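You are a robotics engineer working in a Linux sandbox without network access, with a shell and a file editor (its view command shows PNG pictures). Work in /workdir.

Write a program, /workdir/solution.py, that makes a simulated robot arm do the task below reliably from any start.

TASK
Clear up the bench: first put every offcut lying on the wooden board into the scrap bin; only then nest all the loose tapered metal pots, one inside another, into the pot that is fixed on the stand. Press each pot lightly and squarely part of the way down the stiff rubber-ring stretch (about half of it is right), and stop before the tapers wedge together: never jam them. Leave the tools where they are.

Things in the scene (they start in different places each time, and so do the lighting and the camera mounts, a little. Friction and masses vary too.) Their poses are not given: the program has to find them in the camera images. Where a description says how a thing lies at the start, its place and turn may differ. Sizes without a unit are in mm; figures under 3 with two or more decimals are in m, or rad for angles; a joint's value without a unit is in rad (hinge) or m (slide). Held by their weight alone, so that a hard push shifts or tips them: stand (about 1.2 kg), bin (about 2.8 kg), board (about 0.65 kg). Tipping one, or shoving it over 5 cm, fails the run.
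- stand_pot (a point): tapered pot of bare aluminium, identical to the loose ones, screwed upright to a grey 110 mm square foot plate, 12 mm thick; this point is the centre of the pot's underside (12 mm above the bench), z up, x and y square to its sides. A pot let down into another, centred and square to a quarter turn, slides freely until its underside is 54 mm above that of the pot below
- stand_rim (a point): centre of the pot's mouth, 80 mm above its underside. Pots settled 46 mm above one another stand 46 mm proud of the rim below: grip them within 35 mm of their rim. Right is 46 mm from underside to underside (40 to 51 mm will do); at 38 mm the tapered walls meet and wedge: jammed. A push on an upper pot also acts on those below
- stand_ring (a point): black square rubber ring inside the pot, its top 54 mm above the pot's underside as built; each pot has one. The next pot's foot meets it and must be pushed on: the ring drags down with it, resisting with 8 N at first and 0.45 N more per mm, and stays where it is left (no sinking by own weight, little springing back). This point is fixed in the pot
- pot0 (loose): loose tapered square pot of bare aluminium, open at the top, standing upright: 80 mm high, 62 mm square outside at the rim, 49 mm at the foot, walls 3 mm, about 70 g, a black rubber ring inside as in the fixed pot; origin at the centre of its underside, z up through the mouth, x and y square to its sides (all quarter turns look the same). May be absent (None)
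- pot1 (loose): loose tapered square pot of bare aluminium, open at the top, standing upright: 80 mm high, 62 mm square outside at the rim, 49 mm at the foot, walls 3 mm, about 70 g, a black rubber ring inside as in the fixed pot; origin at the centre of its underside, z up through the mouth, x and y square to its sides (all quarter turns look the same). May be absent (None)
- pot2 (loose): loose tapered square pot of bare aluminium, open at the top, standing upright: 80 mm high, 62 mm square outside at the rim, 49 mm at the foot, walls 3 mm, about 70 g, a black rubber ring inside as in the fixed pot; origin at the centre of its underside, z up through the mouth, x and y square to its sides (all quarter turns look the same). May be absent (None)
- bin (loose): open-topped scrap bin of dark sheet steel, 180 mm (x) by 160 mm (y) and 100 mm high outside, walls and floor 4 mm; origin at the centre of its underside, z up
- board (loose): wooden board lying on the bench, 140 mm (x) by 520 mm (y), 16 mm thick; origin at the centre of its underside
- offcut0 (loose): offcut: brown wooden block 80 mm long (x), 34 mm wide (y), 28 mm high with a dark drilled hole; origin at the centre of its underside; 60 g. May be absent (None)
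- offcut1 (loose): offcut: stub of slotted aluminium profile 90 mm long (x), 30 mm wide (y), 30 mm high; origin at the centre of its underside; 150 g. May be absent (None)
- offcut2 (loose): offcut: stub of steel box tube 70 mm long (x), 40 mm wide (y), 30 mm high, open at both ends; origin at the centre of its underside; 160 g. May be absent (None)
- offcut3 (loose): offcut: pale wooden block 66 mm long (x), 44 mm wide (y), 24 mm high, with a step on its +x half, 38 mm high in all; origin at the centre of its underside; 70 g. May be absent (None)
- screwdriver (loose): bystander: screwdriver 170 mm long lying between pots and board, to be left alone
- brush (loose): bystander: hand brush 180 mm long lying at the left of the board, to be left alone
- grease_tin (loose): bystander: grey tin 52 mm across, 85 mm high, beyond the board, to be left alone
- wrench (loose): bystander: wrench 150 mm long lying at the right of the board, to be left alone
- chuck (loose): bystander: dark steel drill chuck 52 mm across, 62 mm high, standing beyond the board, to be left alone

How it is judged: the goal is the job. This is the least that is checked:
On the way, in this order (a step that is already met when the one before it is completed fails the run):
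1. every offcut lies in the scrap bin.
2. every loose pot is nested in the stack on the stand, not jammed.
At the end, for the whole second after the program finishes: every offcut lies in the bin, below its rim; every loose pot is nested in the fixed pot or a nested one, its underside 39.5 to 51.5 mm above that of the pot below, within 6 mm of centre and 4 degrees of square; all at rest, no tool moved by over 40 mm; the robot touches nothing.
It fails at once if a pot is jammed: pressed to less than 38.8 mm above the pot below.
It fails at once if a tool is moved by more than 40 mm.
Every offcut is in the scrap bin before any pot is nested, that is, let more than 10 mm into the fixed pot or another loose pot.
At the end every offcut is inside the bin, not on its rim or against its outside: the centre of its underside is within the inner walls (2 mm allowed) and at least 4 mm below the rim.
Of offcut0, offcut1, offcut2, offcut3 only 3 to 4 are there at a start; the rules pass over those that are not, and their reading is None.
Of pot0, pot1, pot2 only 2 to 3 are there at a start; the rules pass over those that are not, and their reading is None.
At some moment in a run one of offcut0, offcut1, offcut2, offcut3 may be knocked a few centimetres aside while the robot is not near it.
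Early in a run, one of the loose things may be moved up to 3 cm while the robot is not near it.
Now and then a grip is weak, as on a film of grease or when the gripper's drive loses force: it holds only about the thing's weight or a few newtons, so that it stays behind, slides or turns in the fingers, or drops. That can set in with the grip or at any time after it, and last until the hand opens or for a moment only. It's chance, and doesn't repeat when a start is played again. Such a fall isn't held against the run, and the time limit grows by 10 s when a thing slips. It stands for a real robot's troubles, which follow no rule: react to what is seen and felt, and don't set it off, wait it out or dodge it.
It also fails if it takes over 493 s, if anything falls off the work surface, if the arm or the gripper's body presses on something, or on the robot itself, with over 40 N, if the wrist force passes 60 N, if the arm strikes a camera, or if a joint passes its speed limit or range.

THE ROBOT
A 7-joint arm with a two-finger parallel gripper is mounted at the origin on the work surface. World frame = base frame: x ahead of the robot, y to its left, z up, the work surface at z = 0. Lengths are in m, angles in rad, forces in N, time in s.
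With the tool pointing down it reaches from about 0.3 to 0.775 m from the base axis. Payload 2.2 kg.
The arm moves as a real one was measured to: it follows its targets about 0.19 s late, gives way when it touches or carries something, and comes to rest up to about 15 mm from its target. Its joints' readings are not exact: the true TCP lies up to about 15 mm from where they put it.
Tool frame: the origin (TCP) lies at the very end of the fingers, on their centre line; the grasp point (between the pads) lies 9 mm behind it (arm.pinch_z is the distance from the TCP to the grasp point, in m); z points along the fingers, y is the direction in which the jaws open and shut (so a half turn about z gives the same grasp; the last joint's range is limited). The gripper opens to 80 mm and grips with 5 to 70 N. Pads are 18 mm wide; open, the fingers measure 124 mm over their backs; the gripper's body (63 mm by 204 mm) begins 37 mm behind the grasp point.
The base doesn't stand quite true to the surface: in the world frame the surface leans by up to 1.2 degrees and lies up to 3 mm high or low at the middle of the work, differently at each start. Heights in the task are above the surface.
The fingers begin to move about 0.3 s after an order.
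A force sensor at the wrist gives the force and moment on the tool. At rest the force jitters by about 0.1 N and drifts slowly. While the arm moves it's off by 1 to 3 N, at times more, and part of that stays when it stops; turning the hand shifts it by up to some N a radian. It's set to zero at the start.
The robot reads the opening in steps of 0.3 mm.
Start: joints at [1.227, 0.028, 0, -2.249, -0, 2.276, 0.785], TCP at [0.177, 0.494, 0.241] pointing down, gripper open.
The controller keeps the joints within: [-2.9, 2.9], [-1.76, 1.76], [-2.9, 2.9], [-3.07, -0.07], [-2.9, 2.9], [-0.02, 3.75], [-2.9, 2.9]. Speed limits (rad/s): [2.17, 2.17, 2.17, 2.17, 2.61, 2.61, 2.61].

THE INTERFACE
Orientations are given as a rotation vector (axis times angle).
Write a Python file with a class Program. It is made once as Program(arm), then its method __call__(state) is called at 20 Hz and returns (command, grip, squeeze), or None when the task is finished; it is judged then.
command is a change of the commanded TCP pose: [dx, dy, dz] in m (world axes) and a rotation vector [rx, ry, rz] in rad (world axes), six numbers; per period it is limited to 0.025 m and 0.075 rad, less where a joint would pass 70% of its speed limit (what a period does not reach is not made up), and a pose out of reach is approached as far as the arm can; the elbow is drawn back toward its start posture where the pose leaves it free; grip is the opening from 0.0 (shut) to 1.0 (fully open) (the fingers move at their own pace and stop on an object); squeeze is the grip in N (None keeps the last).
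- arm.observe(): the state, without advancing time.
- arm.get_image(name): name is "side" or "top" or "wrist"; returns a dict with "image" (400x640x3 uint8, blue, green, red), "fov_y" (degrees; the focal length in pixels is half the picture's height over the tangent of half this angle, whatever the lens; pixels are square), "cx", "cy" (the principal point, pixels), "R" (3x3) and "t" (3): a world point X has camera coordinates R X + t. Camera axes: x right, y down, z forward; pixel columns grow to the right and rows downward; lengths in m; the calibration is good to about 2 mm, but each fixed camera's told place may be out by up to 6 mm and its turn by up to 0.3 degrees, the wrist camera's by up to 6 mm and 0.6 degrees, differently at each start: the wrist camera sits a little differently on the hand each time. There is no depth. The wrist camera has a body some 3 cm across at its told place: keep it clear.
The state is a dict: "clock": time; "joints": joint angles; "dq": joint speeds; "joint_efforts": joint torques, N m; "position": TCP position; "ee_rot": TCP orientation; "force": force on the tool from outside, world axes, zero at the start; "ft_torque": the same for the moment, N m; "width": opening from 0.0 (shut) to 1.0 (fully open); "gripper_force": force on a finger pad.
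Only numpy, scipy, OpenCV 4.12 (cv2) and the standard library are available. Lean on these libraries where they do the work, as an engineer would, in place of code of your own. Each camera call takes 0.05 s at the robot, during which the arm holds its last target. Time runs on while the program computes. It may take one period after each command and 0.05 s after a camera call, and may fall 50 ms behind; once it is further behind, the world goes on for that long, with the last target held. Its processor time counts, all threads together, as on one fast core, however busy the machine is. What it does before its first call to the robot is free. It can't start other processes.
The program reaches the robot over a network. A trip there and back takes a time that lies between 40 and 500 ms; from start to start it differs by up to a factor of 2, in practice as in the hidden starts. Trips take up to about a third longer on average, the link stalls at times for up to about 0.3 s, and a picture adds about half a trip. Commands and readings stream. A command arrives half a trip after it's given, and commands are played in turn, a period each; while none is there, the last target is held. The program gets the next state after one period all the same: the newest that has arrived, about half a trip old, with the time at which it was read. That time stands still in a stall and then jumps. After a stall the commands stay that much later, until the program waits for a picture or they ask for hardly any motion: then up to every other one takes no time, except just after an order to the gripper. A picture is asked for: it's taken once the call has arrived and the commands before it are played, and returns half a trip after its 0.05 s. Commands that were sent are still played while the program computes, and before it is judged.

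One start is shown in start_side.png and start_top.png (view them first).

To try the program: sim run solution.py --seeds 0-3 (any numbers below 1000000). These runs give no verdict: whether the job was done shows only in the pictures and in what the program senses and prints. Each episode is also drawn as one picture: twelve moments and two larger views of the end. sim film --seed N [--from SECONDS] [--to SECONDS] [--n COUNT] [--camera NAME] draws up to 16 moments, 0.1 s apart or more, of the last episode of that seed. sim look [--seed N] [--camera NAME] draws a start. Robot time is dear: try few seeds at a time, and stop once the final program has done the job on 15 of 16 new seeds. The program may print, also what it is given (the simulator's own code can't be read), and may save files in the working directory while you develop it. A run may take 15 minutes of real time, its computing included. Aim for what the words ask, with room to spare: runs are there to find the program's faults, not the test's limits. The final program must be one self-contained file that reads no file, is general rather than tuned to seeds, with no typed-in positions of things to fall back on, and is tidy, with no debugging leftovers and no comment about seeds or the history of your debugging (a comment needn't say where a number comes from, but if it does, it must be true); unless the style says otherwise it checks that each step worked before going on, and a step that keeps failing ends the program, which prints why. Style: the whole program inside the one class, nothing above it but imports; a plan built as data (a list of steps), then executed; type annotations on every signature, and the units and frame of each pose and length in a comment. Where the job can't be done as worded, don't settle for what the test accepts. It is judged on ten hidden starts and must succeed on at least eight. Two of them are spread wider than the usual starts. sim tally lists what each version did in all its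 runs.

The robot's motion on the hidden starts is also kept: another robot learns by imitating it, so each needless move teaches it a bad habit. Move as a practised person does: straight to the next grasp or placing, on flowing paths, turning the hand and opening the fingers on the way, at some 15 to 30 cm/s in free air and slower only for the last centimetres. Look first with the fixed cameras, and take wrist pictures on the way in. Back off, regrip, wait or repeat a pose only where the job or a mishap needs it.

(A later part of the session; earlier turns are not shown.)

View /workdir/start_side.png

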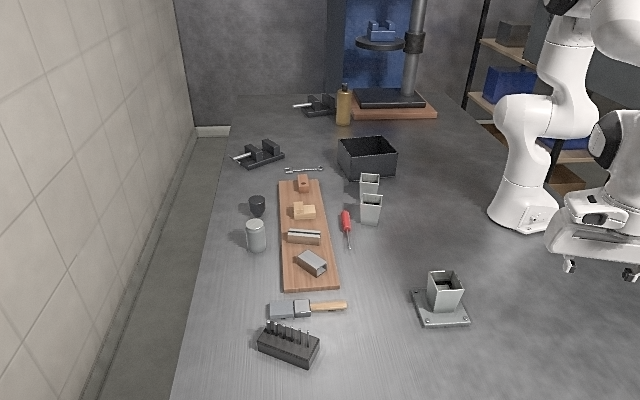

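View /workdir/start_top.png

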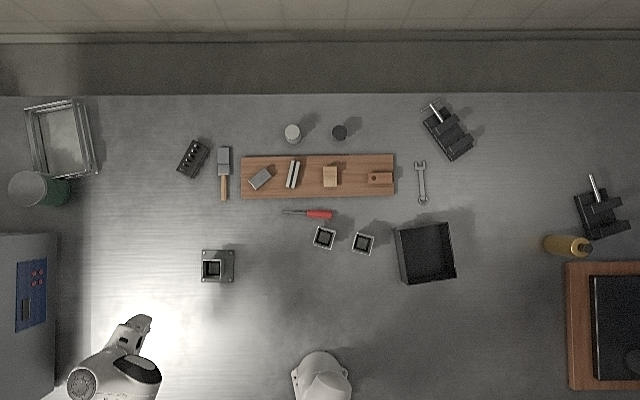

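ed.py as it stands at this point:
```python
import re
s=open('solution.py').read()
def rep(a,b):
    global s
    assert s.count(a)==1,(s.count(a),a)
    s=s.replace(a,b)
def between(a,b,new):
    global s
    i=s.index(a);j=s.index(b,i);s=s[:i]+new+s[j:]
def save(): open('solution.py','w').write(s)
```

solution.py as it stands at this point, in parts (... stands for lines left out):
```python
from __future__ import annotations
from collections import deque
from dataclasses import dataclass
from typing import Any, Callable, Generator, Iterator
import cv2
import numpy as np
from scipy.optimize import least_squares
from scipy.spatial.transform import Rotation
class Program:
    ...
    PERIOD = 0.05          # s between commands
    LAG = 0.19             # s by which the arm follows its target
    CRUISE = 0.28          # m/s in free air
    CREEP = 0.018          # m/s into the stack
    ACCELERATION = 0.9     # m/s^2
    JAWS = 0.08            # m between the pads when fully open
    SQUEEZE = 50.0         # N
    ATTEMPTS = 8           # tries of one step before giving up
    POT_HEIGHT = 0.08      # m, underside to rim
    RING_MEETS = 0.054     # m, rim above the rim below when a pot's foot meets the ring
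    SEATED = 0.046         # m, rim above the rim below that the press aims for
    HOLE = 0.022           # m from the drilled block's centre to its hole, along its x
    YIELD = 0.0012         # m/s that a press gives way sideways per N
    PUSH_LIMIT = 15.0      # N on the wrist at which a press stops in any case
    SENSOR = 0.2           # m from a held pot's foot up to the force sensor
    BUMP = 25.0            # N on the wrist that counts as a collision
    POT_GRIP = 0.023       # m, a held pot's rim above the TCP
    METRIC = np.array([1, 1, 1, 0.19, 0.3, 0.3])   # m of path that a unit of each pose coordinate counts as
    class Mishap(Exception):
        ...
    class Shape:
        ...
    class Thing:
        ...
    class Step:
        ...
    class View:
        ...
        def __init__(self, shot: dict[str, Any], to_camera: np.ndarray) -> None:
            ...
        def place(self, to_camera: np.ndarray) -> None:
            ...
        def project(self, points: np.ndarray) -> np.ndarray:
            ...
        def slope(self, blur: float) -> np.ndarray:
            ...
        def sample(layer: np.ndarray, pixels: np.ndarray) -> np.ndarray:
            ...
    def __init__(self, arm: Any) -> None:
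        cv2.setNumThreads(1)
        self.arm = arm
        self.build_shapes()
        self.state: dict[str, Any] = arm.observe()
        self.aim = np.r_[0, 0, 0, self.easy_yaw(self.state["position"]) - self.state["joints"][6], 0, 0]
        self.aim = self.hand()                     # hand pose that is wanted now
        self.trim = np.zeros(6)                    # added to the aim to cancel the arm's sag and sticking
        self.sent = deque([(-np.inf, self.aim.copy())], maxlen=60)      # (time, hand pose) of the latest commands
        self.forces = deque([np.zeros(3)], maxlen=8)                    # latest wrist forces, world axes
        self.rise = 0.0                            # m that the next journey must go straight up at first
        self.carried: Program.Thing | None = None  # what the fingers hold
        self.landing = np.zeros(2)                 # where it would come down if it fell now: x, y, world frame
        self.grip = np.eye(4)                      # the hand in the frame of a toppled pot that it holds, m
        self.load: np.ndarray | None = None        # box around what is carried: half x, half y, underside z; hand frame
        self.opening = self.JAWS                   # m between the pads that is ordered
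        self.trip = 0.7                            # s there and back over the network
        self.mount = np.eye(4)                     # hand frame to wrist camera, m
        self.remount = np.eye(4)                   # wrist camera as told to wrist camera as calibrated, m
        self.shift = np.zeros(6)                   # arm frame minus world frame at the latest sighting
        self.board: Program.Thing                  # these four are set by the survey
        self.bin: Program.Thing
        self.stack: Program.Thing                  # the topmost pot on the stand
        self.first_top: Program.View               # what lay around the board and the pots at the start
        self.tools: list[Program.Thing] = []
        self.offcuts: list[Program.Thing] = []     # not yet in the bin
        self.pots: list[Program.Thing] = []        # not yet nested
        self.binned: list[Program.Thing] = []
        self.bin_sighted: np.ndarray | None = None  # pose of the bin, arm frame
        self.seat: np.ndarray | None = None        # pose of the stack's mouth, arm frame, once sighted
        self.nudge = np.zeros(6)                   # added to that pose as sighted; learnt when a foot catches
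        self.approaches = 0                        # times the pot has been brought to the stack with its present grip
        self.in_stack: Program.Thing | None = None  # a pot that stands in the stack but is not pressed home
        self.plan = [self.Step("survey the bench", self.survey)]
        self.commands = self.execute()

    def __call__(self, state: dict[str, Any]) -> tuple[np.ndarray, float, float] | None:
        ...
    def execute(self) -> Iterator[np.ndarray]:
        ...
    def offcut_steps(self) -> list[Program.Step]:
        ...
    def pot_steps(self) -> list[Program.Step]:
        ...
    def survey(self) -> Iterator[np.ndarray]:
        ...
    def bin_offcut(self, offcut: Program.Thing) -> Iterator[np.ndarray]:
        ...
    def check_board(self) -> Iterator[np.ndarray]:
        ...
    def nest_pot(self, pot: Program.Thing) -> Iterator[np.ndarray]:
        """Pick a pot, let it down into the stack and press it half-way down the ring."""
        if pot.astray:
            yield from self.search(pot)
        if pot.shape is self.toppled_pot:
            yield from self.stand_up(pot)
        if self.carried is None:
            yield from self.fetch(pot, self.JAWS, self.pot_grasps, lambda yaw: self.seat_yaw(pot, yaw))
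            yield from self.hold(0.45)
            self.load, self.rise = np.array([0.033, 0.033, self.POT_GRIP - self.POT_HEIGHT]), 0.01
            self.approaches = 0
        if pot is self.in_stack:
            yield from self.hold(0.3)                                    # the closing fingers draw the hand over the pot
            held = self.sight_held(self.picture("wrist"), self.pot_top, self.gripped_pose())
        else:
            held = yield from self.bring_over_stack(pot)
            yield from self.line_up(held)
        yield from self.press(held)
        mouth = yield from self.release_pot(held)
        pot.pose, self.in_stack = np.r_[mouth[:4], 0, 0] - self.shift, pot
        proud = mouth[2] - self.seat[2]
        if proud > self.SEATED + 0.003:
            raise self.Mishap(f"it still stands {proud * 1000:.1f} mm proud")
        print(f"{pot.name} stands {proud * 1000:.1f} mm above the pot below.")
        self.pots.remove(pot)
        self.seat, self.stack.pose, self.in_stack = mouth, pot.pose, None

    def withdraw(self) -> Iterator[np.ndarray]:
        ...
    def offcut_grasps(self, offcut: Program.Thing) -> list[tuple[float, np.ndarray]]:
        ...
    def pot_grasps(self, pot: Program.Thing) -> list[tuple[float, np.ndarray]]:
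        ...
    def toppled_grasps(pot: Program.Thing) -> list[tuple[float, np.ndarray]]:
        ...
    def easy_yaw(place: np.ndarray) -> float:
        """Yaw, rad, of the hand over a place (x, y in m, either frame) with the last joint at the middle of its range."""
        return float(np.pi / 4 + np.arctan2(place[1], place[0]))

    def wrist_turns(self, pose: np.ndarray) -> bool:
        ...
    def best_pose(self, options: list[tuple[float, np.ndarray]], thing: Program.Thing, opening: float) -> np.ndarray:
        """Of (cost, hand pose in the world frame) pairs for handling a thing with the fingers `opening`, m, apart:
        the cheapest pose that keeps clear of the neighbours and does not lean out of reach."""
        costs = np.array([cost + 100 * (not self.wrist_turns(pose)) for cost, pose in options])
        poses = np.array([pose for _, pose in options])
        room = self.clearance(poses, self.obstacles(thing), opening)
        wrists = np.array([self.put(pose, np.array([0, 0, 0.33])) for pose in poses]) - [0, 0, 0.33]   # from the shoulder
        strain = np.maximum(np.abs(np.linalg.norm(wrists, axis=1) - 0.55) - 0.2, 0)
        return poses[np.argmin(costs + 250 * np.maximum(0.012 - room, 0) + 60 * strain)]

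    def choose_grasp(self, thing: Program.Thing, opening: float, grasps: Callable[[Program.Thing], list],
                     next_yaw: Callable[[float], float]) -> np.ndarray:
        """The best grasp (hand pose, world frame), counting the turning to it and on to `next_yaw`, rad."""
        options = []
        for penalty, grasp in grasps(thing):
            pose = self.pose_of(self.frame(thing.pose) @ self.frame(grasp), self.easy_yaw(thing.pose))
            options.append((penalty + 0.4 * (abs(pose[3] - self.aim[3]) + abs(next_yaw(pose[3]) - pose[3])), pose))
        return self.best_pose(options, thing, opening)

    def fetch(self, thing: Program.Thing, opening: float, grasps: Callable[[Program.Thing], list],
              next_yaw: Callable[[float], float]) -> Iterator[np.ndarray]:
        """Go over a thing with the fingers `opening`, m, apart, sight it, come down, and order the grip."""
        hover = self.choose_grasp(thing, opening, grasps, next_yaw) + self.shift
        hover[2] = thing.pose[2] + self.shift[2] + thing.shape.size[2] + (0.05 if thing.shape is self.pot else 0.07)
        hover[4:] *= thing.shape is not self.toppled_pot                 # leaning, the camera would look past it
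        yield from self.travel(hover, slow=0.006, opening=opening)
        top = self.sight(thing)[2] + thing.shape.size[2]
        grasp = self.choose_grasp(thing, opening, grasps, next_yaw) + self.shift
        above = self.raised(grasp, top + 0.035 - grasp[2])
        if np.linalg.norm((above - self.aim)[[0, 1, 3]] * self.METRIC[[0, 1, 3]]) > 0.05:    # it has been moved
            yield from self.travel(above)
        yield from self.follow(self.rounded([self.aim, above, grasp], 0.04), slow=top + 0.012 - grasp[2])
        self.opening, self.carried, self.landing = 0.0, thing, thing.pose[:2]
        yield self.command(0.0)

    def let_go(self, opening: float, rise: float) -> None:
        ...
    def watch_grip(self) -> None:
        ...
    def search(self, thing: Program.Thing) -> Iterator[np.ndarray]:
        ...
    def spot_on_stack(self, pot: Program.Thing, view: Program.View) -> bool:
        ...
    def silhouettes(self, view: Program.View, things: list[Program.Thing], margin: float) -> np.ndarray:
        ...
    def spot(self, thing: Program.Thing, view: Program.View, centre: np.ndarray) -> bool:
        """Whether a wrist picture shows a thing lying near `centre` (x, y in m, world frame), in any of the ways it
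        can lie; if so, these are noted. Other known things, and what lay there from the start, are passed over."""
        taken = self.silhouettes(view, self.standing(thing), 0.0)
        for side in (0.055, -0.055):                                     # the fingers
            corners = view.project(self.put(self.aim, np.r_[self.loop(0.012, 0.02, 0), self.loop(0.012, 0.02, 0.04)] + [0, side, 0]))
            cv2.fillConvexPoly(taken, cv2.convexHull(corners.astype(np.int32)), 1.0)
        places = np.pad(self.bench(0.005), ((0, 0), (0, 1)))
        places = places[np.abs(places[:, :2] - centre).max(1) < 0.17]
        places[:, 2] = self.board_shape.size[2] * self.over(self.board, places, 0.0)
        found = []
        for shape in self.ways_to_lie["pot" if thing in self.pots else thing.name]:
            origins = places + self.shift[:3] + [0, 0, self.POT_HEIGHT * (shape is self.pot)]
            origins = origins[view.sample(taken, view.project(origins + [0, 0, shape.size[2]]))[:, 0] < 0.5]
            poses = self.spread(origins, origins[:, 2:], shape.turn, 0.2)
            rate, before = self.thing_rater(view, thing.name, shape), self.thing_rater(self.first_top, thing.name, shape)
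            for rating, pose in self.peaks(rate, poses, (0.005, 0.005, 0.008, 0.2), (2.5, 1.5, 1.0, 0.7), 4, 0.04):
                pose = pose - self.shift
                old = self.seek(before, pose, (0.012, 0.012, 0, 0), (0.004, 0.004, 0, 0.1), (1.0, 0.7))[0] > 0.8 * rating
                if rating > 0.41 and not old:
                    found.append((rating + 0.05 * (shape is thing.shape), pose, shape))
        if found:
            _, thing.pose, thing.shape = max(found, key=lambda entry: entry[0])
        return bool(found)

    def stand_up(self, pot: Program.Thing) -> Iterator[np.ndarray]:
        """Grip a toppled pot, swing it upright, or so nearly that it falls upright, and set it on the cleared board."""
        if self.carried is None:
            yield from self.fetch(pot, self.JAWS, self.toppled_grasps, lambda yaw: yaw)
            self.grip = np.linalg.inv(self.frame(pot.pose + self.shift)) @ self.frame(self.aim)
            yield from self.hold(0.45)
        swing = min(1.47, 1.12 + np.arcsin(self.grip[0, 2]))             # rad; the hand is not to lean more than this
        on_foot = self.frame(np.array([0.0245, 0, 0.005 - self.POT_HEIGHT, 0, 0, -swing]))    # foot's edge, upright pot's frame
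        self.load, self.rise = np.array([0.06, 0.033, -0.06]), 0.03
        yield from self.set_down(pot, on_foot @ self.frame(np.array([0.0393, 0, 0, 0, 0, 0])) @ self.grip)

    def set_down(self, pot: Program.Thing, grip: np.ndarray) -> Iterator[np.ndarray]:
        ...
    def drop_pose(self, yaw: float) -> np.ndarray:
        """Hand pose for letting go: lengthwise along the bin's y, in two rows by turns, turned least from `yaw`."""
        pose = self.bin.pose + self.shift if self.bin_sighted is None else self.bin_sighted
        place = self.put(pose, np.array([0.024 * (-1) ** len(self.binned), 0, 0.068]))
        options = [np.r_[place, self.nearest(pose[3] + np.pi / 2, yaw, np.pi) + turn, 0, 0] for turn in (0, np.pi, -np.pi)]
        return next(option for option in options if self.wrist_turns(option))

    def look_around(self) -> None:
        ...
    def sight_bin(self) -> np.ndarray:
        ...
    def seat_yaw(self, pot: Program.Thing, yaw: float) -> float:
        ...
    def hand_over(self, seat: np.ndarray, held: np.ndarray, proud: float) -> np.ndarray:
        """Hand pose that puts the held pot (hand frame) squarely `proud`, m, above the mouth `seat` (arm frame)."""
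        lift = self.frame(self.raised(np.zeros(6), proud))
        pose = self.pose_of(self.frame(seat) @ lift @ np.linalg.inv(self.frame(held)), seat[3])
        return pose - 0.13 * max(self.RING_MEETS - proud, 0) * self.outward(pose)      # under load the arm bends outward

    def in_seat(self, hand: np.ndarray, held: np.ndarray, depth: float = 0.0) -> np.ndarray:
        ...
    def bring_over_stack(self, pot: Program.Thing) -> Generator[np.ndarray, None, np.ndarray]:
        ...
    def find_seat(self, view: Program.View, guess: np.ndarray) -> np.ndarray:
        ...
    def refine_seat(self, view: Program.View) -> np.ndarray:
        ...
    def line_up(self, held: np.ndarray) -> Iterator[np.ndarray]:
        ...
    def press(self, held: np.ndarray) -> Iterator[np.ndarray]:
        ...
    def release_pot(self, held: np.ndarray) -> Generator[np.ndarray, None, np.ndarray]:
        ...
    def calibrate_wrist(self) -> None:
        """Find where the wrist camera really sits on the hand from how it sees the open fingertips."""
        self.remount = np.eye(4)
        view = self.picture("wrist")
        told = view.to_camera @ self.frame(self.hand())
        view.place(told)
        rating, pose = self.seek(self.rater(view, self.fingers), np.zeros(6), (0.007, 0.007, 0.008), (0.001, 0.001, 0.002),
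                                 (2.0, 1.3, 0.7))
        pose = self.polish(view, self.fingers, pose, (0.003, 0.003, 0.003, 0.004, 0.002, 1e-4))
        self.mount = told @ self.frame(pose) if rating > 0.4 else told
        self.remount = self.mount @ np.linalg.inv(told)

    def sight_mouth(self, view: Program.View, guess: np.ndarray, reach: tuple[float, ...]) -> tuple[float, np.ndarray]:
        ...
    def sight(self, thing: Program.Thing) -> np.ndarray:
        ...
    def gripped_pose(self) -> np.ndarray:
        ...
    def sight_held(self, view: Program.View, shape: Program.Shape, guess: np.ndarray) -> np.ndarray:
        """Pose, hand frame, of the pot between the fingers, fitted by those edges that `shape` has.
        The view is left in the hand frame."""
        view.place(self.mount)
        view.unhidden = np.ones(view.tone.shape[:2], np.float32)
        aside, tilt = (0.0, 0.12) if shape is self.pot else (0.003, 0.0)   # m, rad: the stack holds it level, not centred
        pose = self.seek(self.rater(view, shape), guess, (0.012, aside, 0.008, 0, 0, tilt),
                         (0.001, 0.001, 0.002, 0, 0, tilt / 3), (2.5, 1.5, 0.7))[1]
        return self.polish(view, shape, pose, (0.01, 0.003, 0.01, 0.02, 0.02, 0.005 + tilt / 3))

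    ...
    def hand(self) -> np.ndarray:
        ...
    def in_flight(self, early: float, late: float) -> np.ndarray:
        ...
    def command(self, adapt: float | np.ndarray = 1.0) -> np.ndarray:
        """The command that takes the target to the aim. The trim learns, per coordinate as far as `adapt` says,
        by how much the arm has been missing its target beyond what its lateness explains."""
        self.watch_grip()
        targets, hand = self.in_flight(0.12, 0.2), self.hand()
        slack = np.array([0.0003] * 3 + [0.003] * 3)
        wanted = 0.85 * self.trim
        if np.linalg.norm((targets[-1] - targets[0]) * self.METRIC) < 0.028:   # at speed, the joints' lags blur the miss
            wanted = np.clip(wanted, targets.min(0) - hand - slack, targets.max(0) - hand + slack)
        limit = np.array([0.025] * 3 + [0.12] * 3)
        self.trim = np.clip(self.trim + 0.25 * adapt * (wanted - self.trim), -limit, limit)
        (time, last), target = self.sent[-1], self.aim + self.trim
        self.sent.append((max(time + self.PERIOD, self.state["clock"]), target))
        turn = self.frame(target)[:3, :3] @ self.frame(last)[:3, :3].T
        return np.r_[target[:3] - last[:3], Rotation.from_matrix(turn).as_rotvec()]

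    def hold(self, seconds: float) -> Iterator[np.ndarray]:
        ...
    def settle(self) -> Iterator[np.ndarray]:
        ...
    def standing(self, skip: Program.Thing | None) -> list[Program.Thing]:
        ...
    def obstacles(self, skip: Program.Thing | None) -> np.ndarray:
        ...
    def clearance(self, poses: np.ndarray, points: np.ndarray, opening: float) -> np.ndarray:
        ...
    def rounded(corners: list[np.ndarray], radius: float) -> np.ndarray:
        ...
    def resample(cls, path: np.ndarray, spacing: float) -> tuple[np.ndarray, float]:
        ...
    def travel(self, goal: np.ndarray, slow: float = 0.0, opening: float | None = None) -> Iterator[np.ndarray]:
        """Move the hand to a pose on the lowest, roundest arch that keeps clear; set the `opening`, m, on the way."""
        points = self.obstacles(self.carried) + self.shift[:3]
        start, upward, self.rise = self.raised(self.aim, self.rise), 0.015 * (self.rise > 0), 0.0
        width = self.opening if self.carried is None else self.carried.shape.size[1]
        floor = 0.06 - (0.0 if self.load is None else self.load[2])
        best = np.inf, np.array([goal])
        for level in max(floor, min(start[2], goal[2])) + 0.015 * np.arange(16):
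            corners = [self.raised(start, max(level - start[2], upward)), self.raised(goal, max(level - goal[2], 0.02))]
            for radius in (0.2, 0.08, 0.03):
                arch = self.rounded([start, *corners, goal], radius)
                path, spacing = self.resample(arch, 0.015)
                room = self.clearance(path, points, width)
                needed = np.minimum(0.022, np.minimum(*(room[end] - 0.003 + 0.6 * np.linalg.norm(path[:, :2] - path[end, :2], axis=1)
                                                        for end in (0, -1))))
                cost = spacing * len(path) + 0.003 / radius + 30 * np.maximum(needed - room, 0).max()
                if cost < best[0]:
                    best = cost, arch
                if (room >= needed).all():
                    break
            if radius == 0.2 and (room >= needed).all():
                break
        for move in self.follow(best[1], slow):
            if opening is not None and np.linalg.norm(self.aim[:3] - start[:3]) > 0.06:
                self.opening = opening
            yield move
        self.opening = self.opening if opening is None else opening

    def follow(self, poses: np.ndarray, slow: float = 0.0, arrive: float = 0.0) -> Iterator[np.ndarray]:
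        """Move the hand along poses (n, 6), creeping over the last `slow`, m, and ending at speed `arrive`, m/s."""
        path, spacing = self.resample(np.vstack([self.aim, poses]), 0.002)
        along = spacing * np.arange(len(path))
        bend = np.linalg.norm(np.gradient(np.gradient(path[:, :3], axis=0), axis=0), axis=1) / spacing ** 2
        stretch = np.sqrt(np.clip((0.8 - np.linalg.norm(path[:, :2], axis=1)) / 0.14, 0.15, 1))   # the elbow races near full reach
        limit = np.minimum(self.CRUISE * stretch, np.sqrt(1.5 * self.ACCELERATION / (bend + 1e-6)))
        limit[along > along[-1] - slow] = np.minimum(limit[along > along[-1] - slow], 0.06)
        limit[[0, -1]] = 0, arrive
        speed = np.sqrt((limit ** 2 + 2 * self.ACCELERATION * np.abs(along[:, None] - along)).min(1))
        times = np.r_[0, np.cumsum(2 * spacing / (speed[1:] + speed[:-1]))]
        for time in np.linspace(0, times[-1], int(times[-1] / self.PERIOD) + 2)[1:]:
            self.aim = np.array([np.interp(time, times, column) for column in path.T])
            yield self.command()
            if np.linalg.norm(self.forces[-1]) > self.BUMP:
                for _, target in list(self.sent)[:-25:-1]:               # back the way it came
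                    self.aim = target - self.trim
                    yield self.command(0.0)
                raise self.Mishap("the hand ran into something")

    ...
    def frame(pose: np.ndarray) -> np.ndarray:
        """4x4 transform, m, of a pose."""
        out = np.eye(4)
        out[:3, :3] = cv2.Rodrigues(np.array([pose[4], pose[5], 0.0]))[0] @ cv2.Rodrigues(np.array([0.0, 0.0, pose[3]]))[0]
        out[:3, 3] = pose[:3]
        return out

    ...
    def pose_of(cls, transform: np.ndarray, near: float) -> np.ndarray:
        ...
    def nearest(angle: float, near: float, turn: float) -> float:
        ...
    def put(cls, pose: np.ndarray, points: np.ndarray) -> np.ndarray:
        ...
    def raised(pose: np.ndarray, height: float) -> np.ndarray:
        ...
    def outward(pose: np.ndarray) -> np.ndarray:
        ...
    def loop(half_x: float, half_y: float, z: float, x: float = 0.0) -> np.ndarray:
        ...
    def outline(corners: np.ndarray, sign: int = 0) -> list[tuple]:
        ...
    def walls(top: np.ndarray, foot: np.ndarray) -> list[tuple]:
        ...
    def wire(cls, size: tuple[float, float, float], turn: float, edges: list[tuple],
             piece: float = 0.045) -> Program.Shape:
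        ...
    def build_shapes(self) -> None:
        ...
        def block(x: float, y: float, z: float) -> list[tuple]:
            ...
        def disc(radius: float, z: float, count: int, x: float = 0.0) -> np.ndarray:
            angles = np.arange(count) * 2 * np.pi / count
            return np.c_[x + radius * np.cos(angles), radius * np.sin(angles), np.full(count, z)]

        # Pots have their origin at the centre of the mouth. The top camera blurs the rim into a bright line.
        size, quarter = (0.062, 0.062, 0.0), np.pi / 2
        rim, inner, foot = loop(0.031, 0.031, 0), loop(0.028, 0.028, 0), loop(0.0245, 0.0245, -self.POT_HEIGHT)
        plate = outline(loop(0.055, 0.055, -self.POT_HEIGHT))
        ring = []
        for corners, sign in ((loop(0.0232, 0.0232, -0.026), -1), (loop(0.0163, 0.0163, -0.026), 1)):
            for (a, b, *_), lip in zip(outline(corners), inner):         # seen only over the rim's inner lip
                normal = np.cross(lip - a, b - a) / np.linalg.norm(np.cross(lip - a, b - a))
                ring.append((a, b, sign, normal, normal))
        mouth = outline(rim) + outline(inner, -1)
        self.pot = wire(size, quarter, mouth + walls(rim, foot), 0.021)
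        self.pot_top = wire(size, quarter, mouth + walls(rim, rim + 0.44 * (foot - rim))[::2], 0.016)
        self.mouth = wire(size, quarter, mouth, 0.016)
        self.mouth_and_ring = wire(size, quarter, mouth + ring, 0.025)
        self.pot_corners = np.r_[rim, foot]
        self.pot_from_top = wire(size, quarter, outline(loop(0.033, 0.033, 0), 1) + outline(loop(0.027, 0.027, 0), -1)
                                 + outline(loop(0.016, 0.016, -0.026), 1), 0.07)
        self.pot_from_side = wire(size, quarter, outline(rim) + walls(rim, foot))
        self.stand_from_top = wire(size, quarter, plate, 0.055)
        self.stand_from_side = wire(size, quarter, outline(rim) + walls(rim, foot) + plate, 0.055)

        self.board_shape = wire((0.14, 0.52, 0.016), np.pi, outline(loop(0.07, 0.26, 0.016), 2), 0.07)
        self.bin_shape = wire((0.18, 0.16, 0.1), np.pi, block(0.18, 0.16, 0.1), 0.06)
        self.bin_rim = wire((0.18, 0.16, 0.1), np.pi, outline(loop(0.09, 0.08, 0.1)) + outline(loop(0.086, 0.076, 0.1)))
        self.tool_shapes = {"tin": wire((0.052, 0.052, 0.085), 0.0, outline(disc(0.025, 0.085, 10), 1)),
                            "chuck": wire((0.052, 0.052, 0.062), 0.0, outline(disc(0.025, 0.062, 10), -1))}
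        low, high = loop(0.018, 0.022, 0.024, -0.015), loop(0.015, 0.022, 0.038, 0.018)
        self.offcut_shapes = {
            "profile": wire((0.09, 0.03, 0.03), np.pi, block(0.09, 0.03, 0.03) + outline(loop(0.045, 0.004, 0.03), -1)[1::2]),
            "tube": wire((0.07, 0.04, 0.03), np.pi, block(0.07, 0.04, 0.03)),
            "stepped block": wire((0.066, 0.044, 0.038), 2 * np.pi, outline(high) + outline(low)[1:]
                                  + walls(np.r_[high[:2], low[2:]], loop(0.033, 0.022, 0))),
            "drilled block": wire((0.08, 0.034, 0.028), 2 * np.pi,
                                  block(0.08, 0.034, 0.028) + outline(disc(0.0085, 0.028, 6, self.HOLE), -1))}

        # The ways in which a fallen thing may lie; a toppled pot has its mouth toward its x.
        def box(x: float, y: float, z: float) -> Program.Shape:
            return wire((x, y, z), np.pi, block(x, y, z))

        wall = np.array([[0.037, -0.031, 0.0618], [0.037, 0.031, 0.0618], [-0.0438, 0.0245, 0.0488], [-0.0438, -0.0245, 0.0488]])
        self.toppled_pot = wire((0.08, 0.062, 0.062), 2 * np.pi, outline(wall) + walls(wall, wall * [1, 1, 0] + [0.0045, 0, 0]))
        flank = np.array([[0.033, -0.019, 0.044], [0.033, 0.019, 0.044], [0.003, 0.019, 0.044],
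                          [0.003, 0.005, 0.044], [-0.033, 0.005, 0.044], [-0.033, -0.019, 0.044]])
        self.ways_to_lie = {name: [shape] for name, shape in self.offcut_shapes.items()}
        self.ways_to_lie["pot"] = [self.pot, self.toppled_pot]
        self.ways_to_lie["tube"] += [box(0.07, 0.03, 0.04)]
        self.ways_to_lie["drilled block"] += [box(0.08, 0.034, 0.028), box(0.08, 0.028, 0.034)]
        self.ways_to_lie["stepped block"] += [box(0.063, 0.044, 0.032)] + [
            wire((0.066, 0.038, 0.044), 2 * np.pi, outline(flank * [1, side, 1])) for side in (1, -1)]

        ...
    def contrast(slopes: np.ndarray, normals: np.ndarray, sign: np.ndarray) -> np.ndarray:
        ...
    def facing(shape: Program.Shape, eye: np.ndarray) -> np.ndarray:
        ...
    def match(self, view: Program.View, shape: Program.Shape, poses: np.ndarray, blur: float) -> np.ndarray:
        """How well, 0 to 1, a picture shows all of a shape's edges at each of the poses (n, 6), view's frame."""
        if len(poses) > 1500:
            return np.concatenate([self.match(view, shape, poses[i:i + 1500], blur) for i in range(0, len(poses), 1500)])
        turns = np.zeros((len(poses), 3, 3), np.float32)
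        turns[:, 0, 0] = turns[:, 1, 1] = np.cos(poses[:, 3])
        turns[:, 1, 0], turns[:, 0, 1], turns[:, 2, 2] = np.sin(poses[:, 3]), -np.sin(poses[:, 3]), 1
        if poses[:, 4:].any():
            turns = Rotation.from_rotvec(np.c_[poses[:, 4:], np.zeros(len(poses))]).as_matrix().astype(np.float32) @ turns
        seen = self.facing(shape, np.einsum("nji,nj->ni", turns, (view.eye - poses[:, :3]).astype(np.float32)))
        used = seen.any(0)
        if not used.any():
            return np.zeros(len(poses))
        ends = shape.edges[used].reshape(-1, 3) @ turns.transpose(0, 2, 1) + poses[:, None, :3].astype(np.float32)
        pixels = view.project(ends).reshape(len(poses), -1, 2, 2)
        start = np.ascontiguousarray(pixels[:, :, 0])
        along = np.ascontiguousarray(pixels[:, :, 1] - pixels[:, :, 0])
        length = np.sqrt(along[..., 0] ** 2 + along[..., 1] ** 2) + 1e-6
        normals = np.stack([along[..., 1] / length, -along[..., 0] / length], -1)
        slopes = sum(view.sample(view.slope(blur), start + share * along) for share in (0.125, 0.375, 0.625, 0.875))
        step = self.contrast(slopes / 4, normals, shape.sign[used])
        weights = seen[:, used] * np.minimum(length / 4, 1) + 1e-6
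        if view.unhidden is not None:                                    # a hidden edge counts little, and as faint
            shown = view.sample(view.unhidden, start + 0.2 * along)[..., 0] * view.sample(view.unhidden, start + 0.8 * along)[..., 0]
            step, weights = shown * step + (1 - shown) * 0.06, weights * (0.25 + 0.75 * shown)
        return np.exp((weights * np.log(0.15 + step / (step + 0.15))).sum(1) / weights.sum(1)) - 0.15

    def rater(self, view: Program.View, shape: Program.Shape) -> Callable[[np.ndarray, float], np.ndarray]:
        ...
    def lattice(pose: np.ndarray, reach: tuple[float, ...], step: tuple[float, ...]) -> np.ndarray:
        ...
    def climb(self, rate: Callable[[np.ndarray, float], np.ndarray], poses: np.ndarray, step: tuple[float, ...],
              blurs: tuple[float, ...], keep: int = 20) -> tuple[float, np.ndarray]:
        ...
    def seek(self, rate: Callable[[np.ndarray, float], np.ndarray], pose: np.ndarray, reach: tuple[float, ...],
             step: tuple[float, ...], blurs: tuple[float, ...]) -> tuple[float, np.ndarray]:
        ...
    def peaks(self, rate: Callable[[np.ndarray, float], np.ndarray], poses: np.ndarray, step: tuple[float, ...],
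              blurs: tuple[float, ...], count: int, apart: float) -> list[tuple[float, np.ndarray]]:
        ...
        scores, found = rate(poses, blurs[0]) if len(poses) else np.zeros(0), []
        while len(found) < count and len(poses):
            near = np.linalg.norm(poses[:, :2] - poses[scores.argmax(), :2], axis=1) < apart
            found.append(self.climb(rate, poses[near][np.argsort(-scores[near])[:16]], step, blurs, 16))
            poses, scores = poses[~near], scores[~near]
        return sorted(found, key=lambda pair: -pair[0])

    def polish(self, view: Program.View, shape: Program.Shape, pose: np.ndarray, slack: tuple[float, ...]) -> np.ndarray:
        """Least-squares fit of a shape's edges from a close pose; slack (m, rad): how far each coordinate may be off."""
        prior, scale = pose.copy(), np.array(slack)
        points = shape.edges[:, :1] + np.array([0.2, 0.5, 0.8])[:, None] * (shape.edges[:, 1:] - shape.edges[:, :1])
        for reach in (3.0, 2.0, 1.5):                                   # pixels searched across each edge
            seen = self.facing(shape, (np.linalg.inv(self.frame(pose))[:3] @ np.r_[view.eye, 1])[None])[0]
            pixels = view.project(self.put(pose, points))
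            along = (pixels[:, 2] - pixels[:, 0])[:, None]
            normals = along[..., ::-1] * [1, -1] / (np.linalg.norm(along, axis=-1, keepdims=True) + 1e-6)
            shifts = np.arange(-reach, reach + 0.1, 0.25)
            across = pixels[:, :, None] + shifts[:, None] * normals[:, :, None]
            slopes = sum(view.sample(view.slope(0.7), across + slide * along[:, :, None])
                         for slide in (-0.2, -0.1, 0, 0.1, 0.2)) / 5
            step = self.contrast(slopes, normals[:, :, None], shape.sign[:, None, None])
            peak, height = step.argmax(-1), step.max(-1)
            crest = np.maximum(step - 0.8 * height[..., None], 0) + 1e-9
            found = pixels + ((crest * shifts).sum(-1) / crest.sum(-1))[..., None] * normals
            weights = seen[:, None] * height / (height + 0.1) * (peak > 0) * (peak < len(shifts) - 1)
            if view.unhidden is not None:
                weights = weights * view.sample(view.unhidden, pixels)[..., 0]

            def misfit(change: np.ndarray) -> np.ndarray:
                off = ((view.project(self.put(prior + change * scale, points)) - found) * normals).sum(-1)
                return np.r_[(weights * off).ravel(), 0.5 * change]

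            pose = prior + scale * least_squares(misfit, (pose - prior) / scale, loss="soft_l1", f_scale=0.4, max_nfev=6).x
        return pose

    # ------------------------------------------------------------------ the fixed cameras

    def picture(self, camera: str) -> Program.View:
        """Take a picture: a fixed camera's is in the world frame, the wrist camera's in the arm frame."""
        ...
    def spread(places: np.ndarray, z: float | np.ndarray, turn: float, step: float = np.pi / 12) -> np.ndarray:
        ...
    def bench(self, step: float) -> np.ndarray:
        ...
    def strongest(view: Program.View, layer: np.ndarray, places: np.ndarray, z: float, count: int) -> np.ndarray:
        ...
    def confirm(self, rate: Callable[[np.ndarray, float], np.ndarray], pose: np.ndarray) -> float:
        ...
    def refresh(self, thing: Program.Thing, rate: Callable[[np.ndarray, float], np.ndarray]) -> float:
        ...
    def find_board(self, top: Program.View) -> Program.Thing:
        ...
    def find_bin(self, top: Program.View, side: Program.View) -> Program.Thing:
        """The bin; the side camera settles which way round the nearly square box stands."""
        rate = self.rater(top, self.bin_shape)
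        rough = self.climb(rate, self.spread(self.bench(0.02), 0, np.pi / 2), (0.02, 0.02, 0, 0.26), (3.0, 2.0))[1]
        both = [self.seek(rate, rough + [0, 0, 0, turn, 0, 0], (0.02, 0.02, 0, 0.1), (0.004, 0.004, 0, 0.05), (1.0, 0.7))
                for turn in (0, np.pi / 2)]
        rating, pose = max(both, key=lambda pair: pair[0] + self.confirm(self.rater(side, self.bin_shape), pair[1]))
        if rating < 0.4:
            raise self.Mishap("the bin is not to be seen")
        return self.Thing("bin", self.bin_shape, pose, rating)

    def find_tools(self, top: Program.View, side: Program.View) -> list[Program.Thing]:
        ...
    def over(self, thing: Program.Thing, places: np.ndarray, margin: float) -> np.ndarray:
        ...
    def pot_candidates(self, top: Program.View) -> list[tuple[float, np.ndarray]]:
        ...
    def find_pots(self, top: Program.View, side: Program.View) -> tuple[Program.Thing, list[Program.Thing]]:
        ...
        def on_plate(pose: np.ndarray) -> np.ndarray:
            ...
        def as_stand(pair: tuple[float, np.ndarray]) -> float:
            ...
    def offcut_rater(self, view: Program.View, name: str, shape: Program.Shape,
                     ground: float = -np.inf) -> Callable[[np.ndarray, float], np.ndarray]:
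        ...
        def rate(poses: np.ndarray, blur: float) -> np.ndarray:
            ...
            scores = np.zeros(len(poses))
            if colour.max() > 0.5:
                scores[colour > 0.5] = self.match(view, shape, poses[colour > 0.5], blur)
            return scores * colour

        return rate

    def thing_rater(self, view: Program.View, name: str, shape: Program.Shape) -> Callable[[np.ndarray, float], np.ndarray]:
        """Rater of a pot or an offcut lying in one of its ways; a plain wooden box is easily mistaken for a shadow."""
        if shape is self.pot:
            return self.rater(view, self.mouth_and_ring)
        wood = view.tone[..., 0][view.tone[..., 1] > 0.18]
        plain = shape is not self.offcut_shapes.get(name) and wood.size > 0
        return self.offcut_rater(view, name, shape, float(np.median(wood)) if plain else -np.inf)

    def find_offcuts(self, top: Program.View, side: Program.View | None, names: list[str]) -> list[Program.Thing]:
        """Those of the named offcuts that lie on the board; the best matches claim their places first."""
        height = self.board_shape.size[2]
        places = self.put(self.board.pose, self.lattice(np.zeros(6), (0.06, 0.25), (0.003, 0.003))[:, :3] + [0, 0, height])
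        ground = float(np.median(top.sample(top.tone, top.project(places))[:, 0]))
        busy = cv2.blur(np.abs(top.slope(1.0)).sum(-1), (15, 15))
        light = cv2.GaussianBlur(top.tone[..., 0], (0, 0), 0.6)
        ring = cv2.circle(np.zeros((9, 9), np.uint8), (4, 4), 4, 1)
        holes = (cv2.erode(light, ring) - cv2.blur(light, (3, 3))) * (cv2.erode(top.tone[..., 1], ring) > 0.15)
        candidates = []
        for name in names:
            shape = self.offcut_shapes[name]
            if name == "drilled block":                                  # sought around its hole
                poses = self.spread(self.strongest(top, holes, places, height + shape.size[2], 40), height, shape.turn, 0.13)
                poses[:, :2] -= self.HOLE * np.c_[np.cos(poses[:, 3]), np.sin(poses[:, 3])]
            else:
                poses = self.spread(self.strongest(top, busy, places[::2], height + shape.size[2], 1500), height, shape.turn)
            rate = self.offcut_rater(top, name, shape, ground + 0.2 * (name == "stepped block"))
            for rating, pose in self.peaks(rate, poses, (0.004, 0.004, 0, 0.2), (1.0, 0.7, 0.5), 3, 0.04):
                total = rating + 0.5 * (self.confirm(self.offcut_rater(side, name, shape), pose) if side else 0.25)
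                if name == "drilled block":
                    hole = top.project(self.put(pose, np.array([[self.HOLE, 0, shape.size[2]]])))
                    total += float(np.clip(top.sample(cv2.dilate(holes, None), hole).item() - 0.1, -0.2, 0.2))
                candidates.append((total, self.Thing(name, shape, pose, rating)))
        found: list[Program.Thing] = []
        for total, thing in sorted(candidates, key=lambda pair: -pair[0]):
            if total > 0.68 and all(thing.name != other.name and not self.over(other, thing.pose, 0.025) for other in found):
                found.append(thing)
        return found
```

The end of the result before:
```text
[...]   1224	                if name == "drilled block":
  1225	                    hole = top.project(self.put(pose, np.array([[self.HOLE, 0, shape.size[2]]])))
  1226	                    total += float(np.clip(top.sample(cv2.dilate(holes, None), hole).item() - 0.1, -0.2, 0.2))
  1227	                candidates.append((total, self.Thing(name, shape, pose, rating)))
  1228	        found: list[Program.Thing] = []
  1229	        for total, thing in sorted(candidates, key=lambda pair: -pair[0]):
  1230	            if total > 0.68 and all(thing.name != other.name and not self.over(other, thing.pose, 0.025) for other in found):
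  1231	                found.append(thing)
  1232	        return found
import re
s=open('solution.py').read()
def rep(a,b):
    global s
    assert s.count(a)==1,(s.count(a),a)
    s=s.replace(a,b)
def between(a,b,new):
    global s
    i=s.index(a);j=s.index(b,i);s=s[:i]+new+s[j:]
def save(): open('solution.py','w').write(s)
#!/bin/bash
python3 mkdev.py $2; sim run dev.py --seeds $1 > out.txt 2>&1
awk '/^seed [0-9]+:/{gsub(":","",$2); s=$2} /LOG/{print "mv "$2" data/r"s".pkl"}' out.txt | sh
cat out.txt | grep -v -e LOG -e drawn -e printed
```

```bash
cd /workdir; sed -n 626,643p solution.py; cp solution.py before_tidy.py; python3 - <<'E'
from ed import *
rep('''        self.aim = np.r_[0, 0, 0, self.easy_yaw(self.state["position"]) - self.state["joints"][6], 0, 0]
        self.aim = self.hand()                     # hand pose that is wanted now
''','''        self.aim = np.r_[0, 0, 0, self.easy_yaw(self.state["position"]) - self.state["joints"][6], 0, 0]
        self.aim = self.hand()                     # hand pose that is wanted now; the last joint tells its yaw's turn
''')
rep("# what lay around the board and the pots at the start","# the first top picture, the board and the pots masked out")
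rep("# the closing fingers draw the hand over the pot","# the grip draws the hand over the pot")
rep('''"""Yaw, rad, of the hand over a place (x, y in m, either frame) with the last joint at the middle of its range."""''','''"""Yaw, rad, of the hand over a place (x, y in m, either frame) with the last joint at mid-range."""''')
rep('''        wrists = np.array([self.put(pose, np.array([0, 0, 0.33])) for pose in poses]) - [0, 0, 0.33]   # from the shoulder
''','''        wrists = np.array([self.put(pose, np.array([0, 0, 0.33])) for pose in poses]) - [0, 0, 0.33]  # m from shoulder
''')
rep('''    def choose_grasp(self, thing: Program.Thing, opening: float, grasps: Callable[[Program.Thing], list],
                     next_yaw''','''    def choose_grasp(self, thing: Program.Thing, opening: float,
                     grasps: Callable[[Program.Thing], list[tuple[float, np.ndarray]]],
                     next_yaw''')
rep('''    def fetch(self, thing: Program.Thing, opening: float, grasps: Callable[[Program.Thing], list],
              next_yaw''','''    def fetch(self, thing: Program.Thing, opening: float,
              grasps: Callable[[Program.Thing], list[tuple[float, np.ndarray]]],
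              next_yaw''')
rep('''        for side in (0.055, -0.055):                                     # the fingers
            corners = view.project(self.put(self.aim, np.r_[self.loop(0.012, 0.02, 0), self.loop(0.012, 0.02, 0.04)] + [0, side, 0]))
''','''        finger = np.r_[self.loop(0.012, 0.02, 0), self.loop(0.012, 0.02, 0.04)]               # m, hand frame
        for side in (0.055, -0.055):
            corners = view.project(self.put(self.aim, finger + [0, side, 0]))
''')
rep('''            rate, before = self.thing_rater(view, thing.name, shape), self.thing_rater(self.first_top, thing.name, shape)
''','''            rate, before = (self.thing_rater(picture, thing.name, shape) for picture in (view, self.first_top))
''')
rep('''                old = self.seek(before, pose, (0.012, 0.012, 0, 0), (0.004, 0.004, 0, 0.1), (1.0, 0.7))[0] > 0.8 * rating
                if rating > 0.41 and not old:
''','''                at_start = self.seek(before, pose, (0.012, 0.012, 0, 0), (0.004, 0.004, 0, 0.1), (1.0, 0.7))[0]
                if rating > 0.41 and at_start <= 0.8 * rating:
''')
rep('''        swing = min(1.47, 1.12 + np.arcsin(self.grip[0, 2]))             # rad; the hand is not to lean more than this
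        on_foot = self.frame(np.array([0.0245, 0, 0.005 - self.POT_HEIGHT, 0, 0, -swing]))    # foot's edge, upright pot's frame
''','''        swing = min(1.47, 1.12 + np.arcsin(self.grip[0, 2]))             # rad; leans the hand by 1.12 rad at most
        # The pot swings about the edge of its foot; m, in the frame of the pot once it stands.
        on_foot = self.frame(np.array([0.0245, 0, 0.005 - self.POT_HEIGHT, 0, 0, -swing]))
''')
rep('''        options = [np.r_[place, self.nearest(pose[3] + np.pi / 2, yaw, np.pi) + turn, 0, 0] for turn in (0, np.pi, -np.pi)]
''','''        lengthwise = self.nearest(pose[3] + np.pi / 2, yaw, np.pi)
        options = [np.r_[place, lengthwise + turn, 0, 0] for turn in (0, np.pi, -np.pi)]
''')
rep("self.outward(pose)      # under load the arm bends outward","self.outward(pose)    # a loaded arm bends outward")
rep('''        rating, pose = self.seek(self.rater(view, self.fingers), np.zeros(6), (0.007, 0.007, 0.008), (0.001, 0.001, 0.002),
                                 (2.0, 1.3, 0.7))
''','''        rating, pose = self.seek(self.rater(view, self.fingers), np.zeros(6), (0.007, 0.007, 0.008),
                                 (0.001, 0.001, 0.002), (2.0, 1.3, 0.7))
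''')
rep('''        aside, tilt = (0.0, 0.12) if shape is self.pot else (0.003, 0.0)   # m, rad: the stack holds it level, not centred
''','''        aside, tilt = (0.0, 0.12) if shape is self.pot else (0.003, 0.0)   # m, rad: in the stack, level but off centre
''')
rep('''        if np.linalg.norm((targets[-1] - targets[0]) * self.METRIC) < 0.028:   # at speed, the joints' lags blur the miss
''','''        if np.linalg.norm((targets[-1] - targets[0]) * self.METRIC) < 0.028:   # at speed, the lags blur the miss
''')
rep('''                needed = np.minimum(0.022, np.minimum(*(room[end] - 0.003 + 0.6 * np.linalg.norm(path[:, :2] - path[end, :2], axis=1)
                                                        for end in (0, -1))))
''','''                tapers = [room[end] + 0.6 * np.linalg.norm(path[:, :2] - path[end, :2], axis=1) for end in (0, -1)]
                needed = np.minimum(0.022, np.minimum(*tapers) - 0.003)  # m of room; the two ends may have less
''')
rep('''        stretch = np.sqrt(np.clip((0.8 - np.linalg.norm(path[:, :2], axis=1)) / 0.14, 0.15, 1))   # the elbow races near full reach
''','''        spare = 0.8 - np.linalg.norm(path[:, :2], axis=1)                # m short of full reach, where the elbow races
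        stretch = np.sqrt(np.clip(spare / 0.14, 0.15, 1))
''')
rep('''        out[:3, :3] = cv2.Rodrigues(np.array([pose[4], pose[5], 0.0]))[0] @ cv2.Rodrigues(np.array([0.0, 0.0, pose[3]]))[0]
''','''        tilt, yaw = np.array([pose[4], pose[5], 0.0]), np.array([0.0, 0.0, pose[3]])
        out[:3, :3] = cv2.Rodrigues(tilt)[0] @ cv2.Rodrigues(yaw)[0]
''')
rep('''            "profile": wire((0.09, 0.03, 0.03), np.pi, block(0.09, 0.03, 0.03) + outline(loop(0.045, 0.004, 0.03), -1)[1::2]),
''','''            "profile": wire((0.09, 0.03, 0.03), np.pi,
                            block(0.09, 0.03, 0.03) + outline(loop(0.045, 0.004, 0.03), -1)[1::2]),
''')
rep('''        wall = np.array([[0.037, -0.031, 0.0618], [0.037, 0.031, 0.0618], [-0.0438, 0.0245, 0.0488], [-0.0438, -0.0245, 0.0488]])
        self.toppled_pot = wire((0.08, 0.062, 0.062), 2 * np.pi, outline(wall) + walls(wall, wall * [1, 1, 0] + [0.0045, 0, 0]))
''','''        wall = np.array([[0.037, -0.031, 0.0618], [0.037, 0.031, 0.0618],
                         [-0.0438, 0.0245, 0.0488], [-0.0438, -0.0245, 0.0488]])
        self.toppled_pot = wire((0.08, 0.062, 0.062), 2 * np.pi,
                                outline(wall) + walls(wall, wall * [1, 1, 0] + [0.0045, 0, 0]))
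''')
rep('''            return np.concatenate([self.match(view, shape, poses[i:i + 1500], blur) for i in range(0, len(poses), 1500)])
''','''            batches = np.split(poses, range(1500, len(poses), 1500))
            return np.concatenate([self.match(view, shape, batch, blur) for batch in batches])
''')
rep('''            turns = Rotation.from_rotvec(np.c_[poses[:, 4:], np.zeros(len(poses))]).as_matrix().astype(np.float32) @ turns
''','''            tilts = Rotation.from_rotvec(np.c_[poses[:, 4:], np.zeros(len(poses))])
            turns = tilts.as_matrix().astype(np.float32) @ turns
''')
rep('''            shown = view.sample(view.unhidden, start + 0.2 * along)[..., 0] * view.sample(view.unhidden, start + 0.8 * along)[..., 0]
''','''            shown = np.multiply(*(view.sample(view.unhidden, start + share * along)[..., 0] for share in (0.2, 0.8)))
''')
rep('''    def polish(self, view: Program.View, shape: Program.Shape, pose: np.ndarray, slack: tuple[float, ...]) -> np.ndarray:
        """Least-squares fit of a shape's edges from a close pose; slack (m, rad): how far each coordinate may be off."""
''','''    def polish(self, view: Program.View, shape: Program.Shape, pose: np.ndarray,
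               slack: tuple[float, ...]) -> np.ndarray:
        """Least-squares fit of a shape's edges from a pose, view's frame, that may be off by `slack` (m, rad)."""
''')
rep('''            pose = prior + scale * least_squares(misfit, (pose - prior) / scale, loss="soft_l1", f_scale=0.4, max_nfev=6).x
''','''            fit = least_squares(misfit, (pose - prior) / scale, loss="soft_l1", f_scale=0.4, max_nfev=6)
            pose = prior + scale * fit.x
''')
rep('''        both = [self.seek(rate, rough + [0, 0, 0, turn, 0, 0], (0.02, 0.02, 0, 0.1), (0.004, 0.004, 0, 0.05), (1.0, 0.7))
                for turn in (0, np.pi / 2)]
''','''        both = [self.seek(rate, guess, (0.02, 0.02, 0, 0.1), (0.004, 0.004, 0, 0.05), (1.0, 0.7))
                for guess in (rough, rough + [0, 0, 0, np.pi / 2, 0, 0])]
''')
rep('''    def thing_rater(self, view: Program.View, name: str, shape: Program.Shape) -> Callable[[np.ndarray, float], np.ndarray]:
''','''    def thing_rater(self, view: Program.View, name: str,
                    shape: Program.Shape) -> Callable[[np.ndarray, float], np.ndarray]:
''')
rep('''        places = self.put(self.board.pose, self.lattice(np.zeros(6), (0.06, 0.25), (0.003, 0.003))[:, :3] + [0, 0, height])
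''','''        on_board = self.lattice(self.raised(np.zeros(6), height), (0.06, 0.25), (0.003, 0.003))    # board's frame
        places = self.put(self.board.pose, on_board[:, :3])
''')
rep('''            shape = self.offcut_shapes[name]
            if name == "drilled block":                                  # sought around its hole
                poses = self.spread(self.strongest(top, holes, places, height + shape.size[2], 40), height, shape.turn, 0.13)
''','''            shape = self.offcut_shapes[name]
            level = height + shape.size[2]                               # m, world frame, of its top
            if name == "drilled block":                                  # sought around its hole
                poses = self.spread(self.strongest(top, holes, places, level, 40), height, shape.turn, 0.13)
''')
rep("self.strongest(top, busy, places[::2], height + shape.size[2], 1500)","self.strongest(top, busy, places[::2], level, 1500)")
rep('''            if total > 0.68 and all(thing.name != other.name and not self.over(other, thing.pose, 0.025) for other in found):
                found''','''            claimed = any(thing.name == other.name or self.over(other, thing.pose, 0.025) for other in found)
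            if total > 0.68 and not claimed:
                found''')
rep('''print(f"{pot.name} stands {proud * 1000:.1f} mm above the pot below.")''','''print(f"With {pot.name} the stack has grown by {proud * 1000:.1f} mm.")''')
save()
E
awk 'length>120{print FNR": "$0}' solution.py; python3 -m pyflakes solution.py
```

```text

    def sight(self, thing: Program.Thing) -> np.ndarray:
        """Find a pot or an offcut below the hand, close to its known pose or else farther off and turned.
        Updates that pose and the shift between the frames; returns the pose in the arm frame."""
        view, guess = self.picture("wrist"), thing.pose + self.shift
        rate, fits = self.thing_rater(view, thing.name, thing.shape), []
        for reach, step in (((0.021, 0.021, 0.012, 0.16), (0.003, 0.003, 0.006, 0.08)),
                            ((0.06, 0.06, 0, thing.shape.turn / 2), (0.004, 0.004, 0.008, 0.16))):
            if thing.shape is self.pot:
                fits.append(self.sight_mouth(view, guess, reach))
            else:
                pose = self.seek(rate, guess, reach, step, (2.5, 1.5, 1.0, 0.7))[1]
                pose = self.polish(view, thing.shape, pose, (0.01, 0.01, 0.005, 0.1, 0.02, 0.02))
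                fits.append((float(rate(pose[None], 0.7)[0]), pose))
            if fits[-1][0] > 0.45:
                break
        rating, pose = max(fits, key=lambda fit: fit[0])
        if rating < 0.34:
273:         """(penalty, hand pose in the offcut's frame): across its middle, or shifted, higher or leaning to keep clear."""
```

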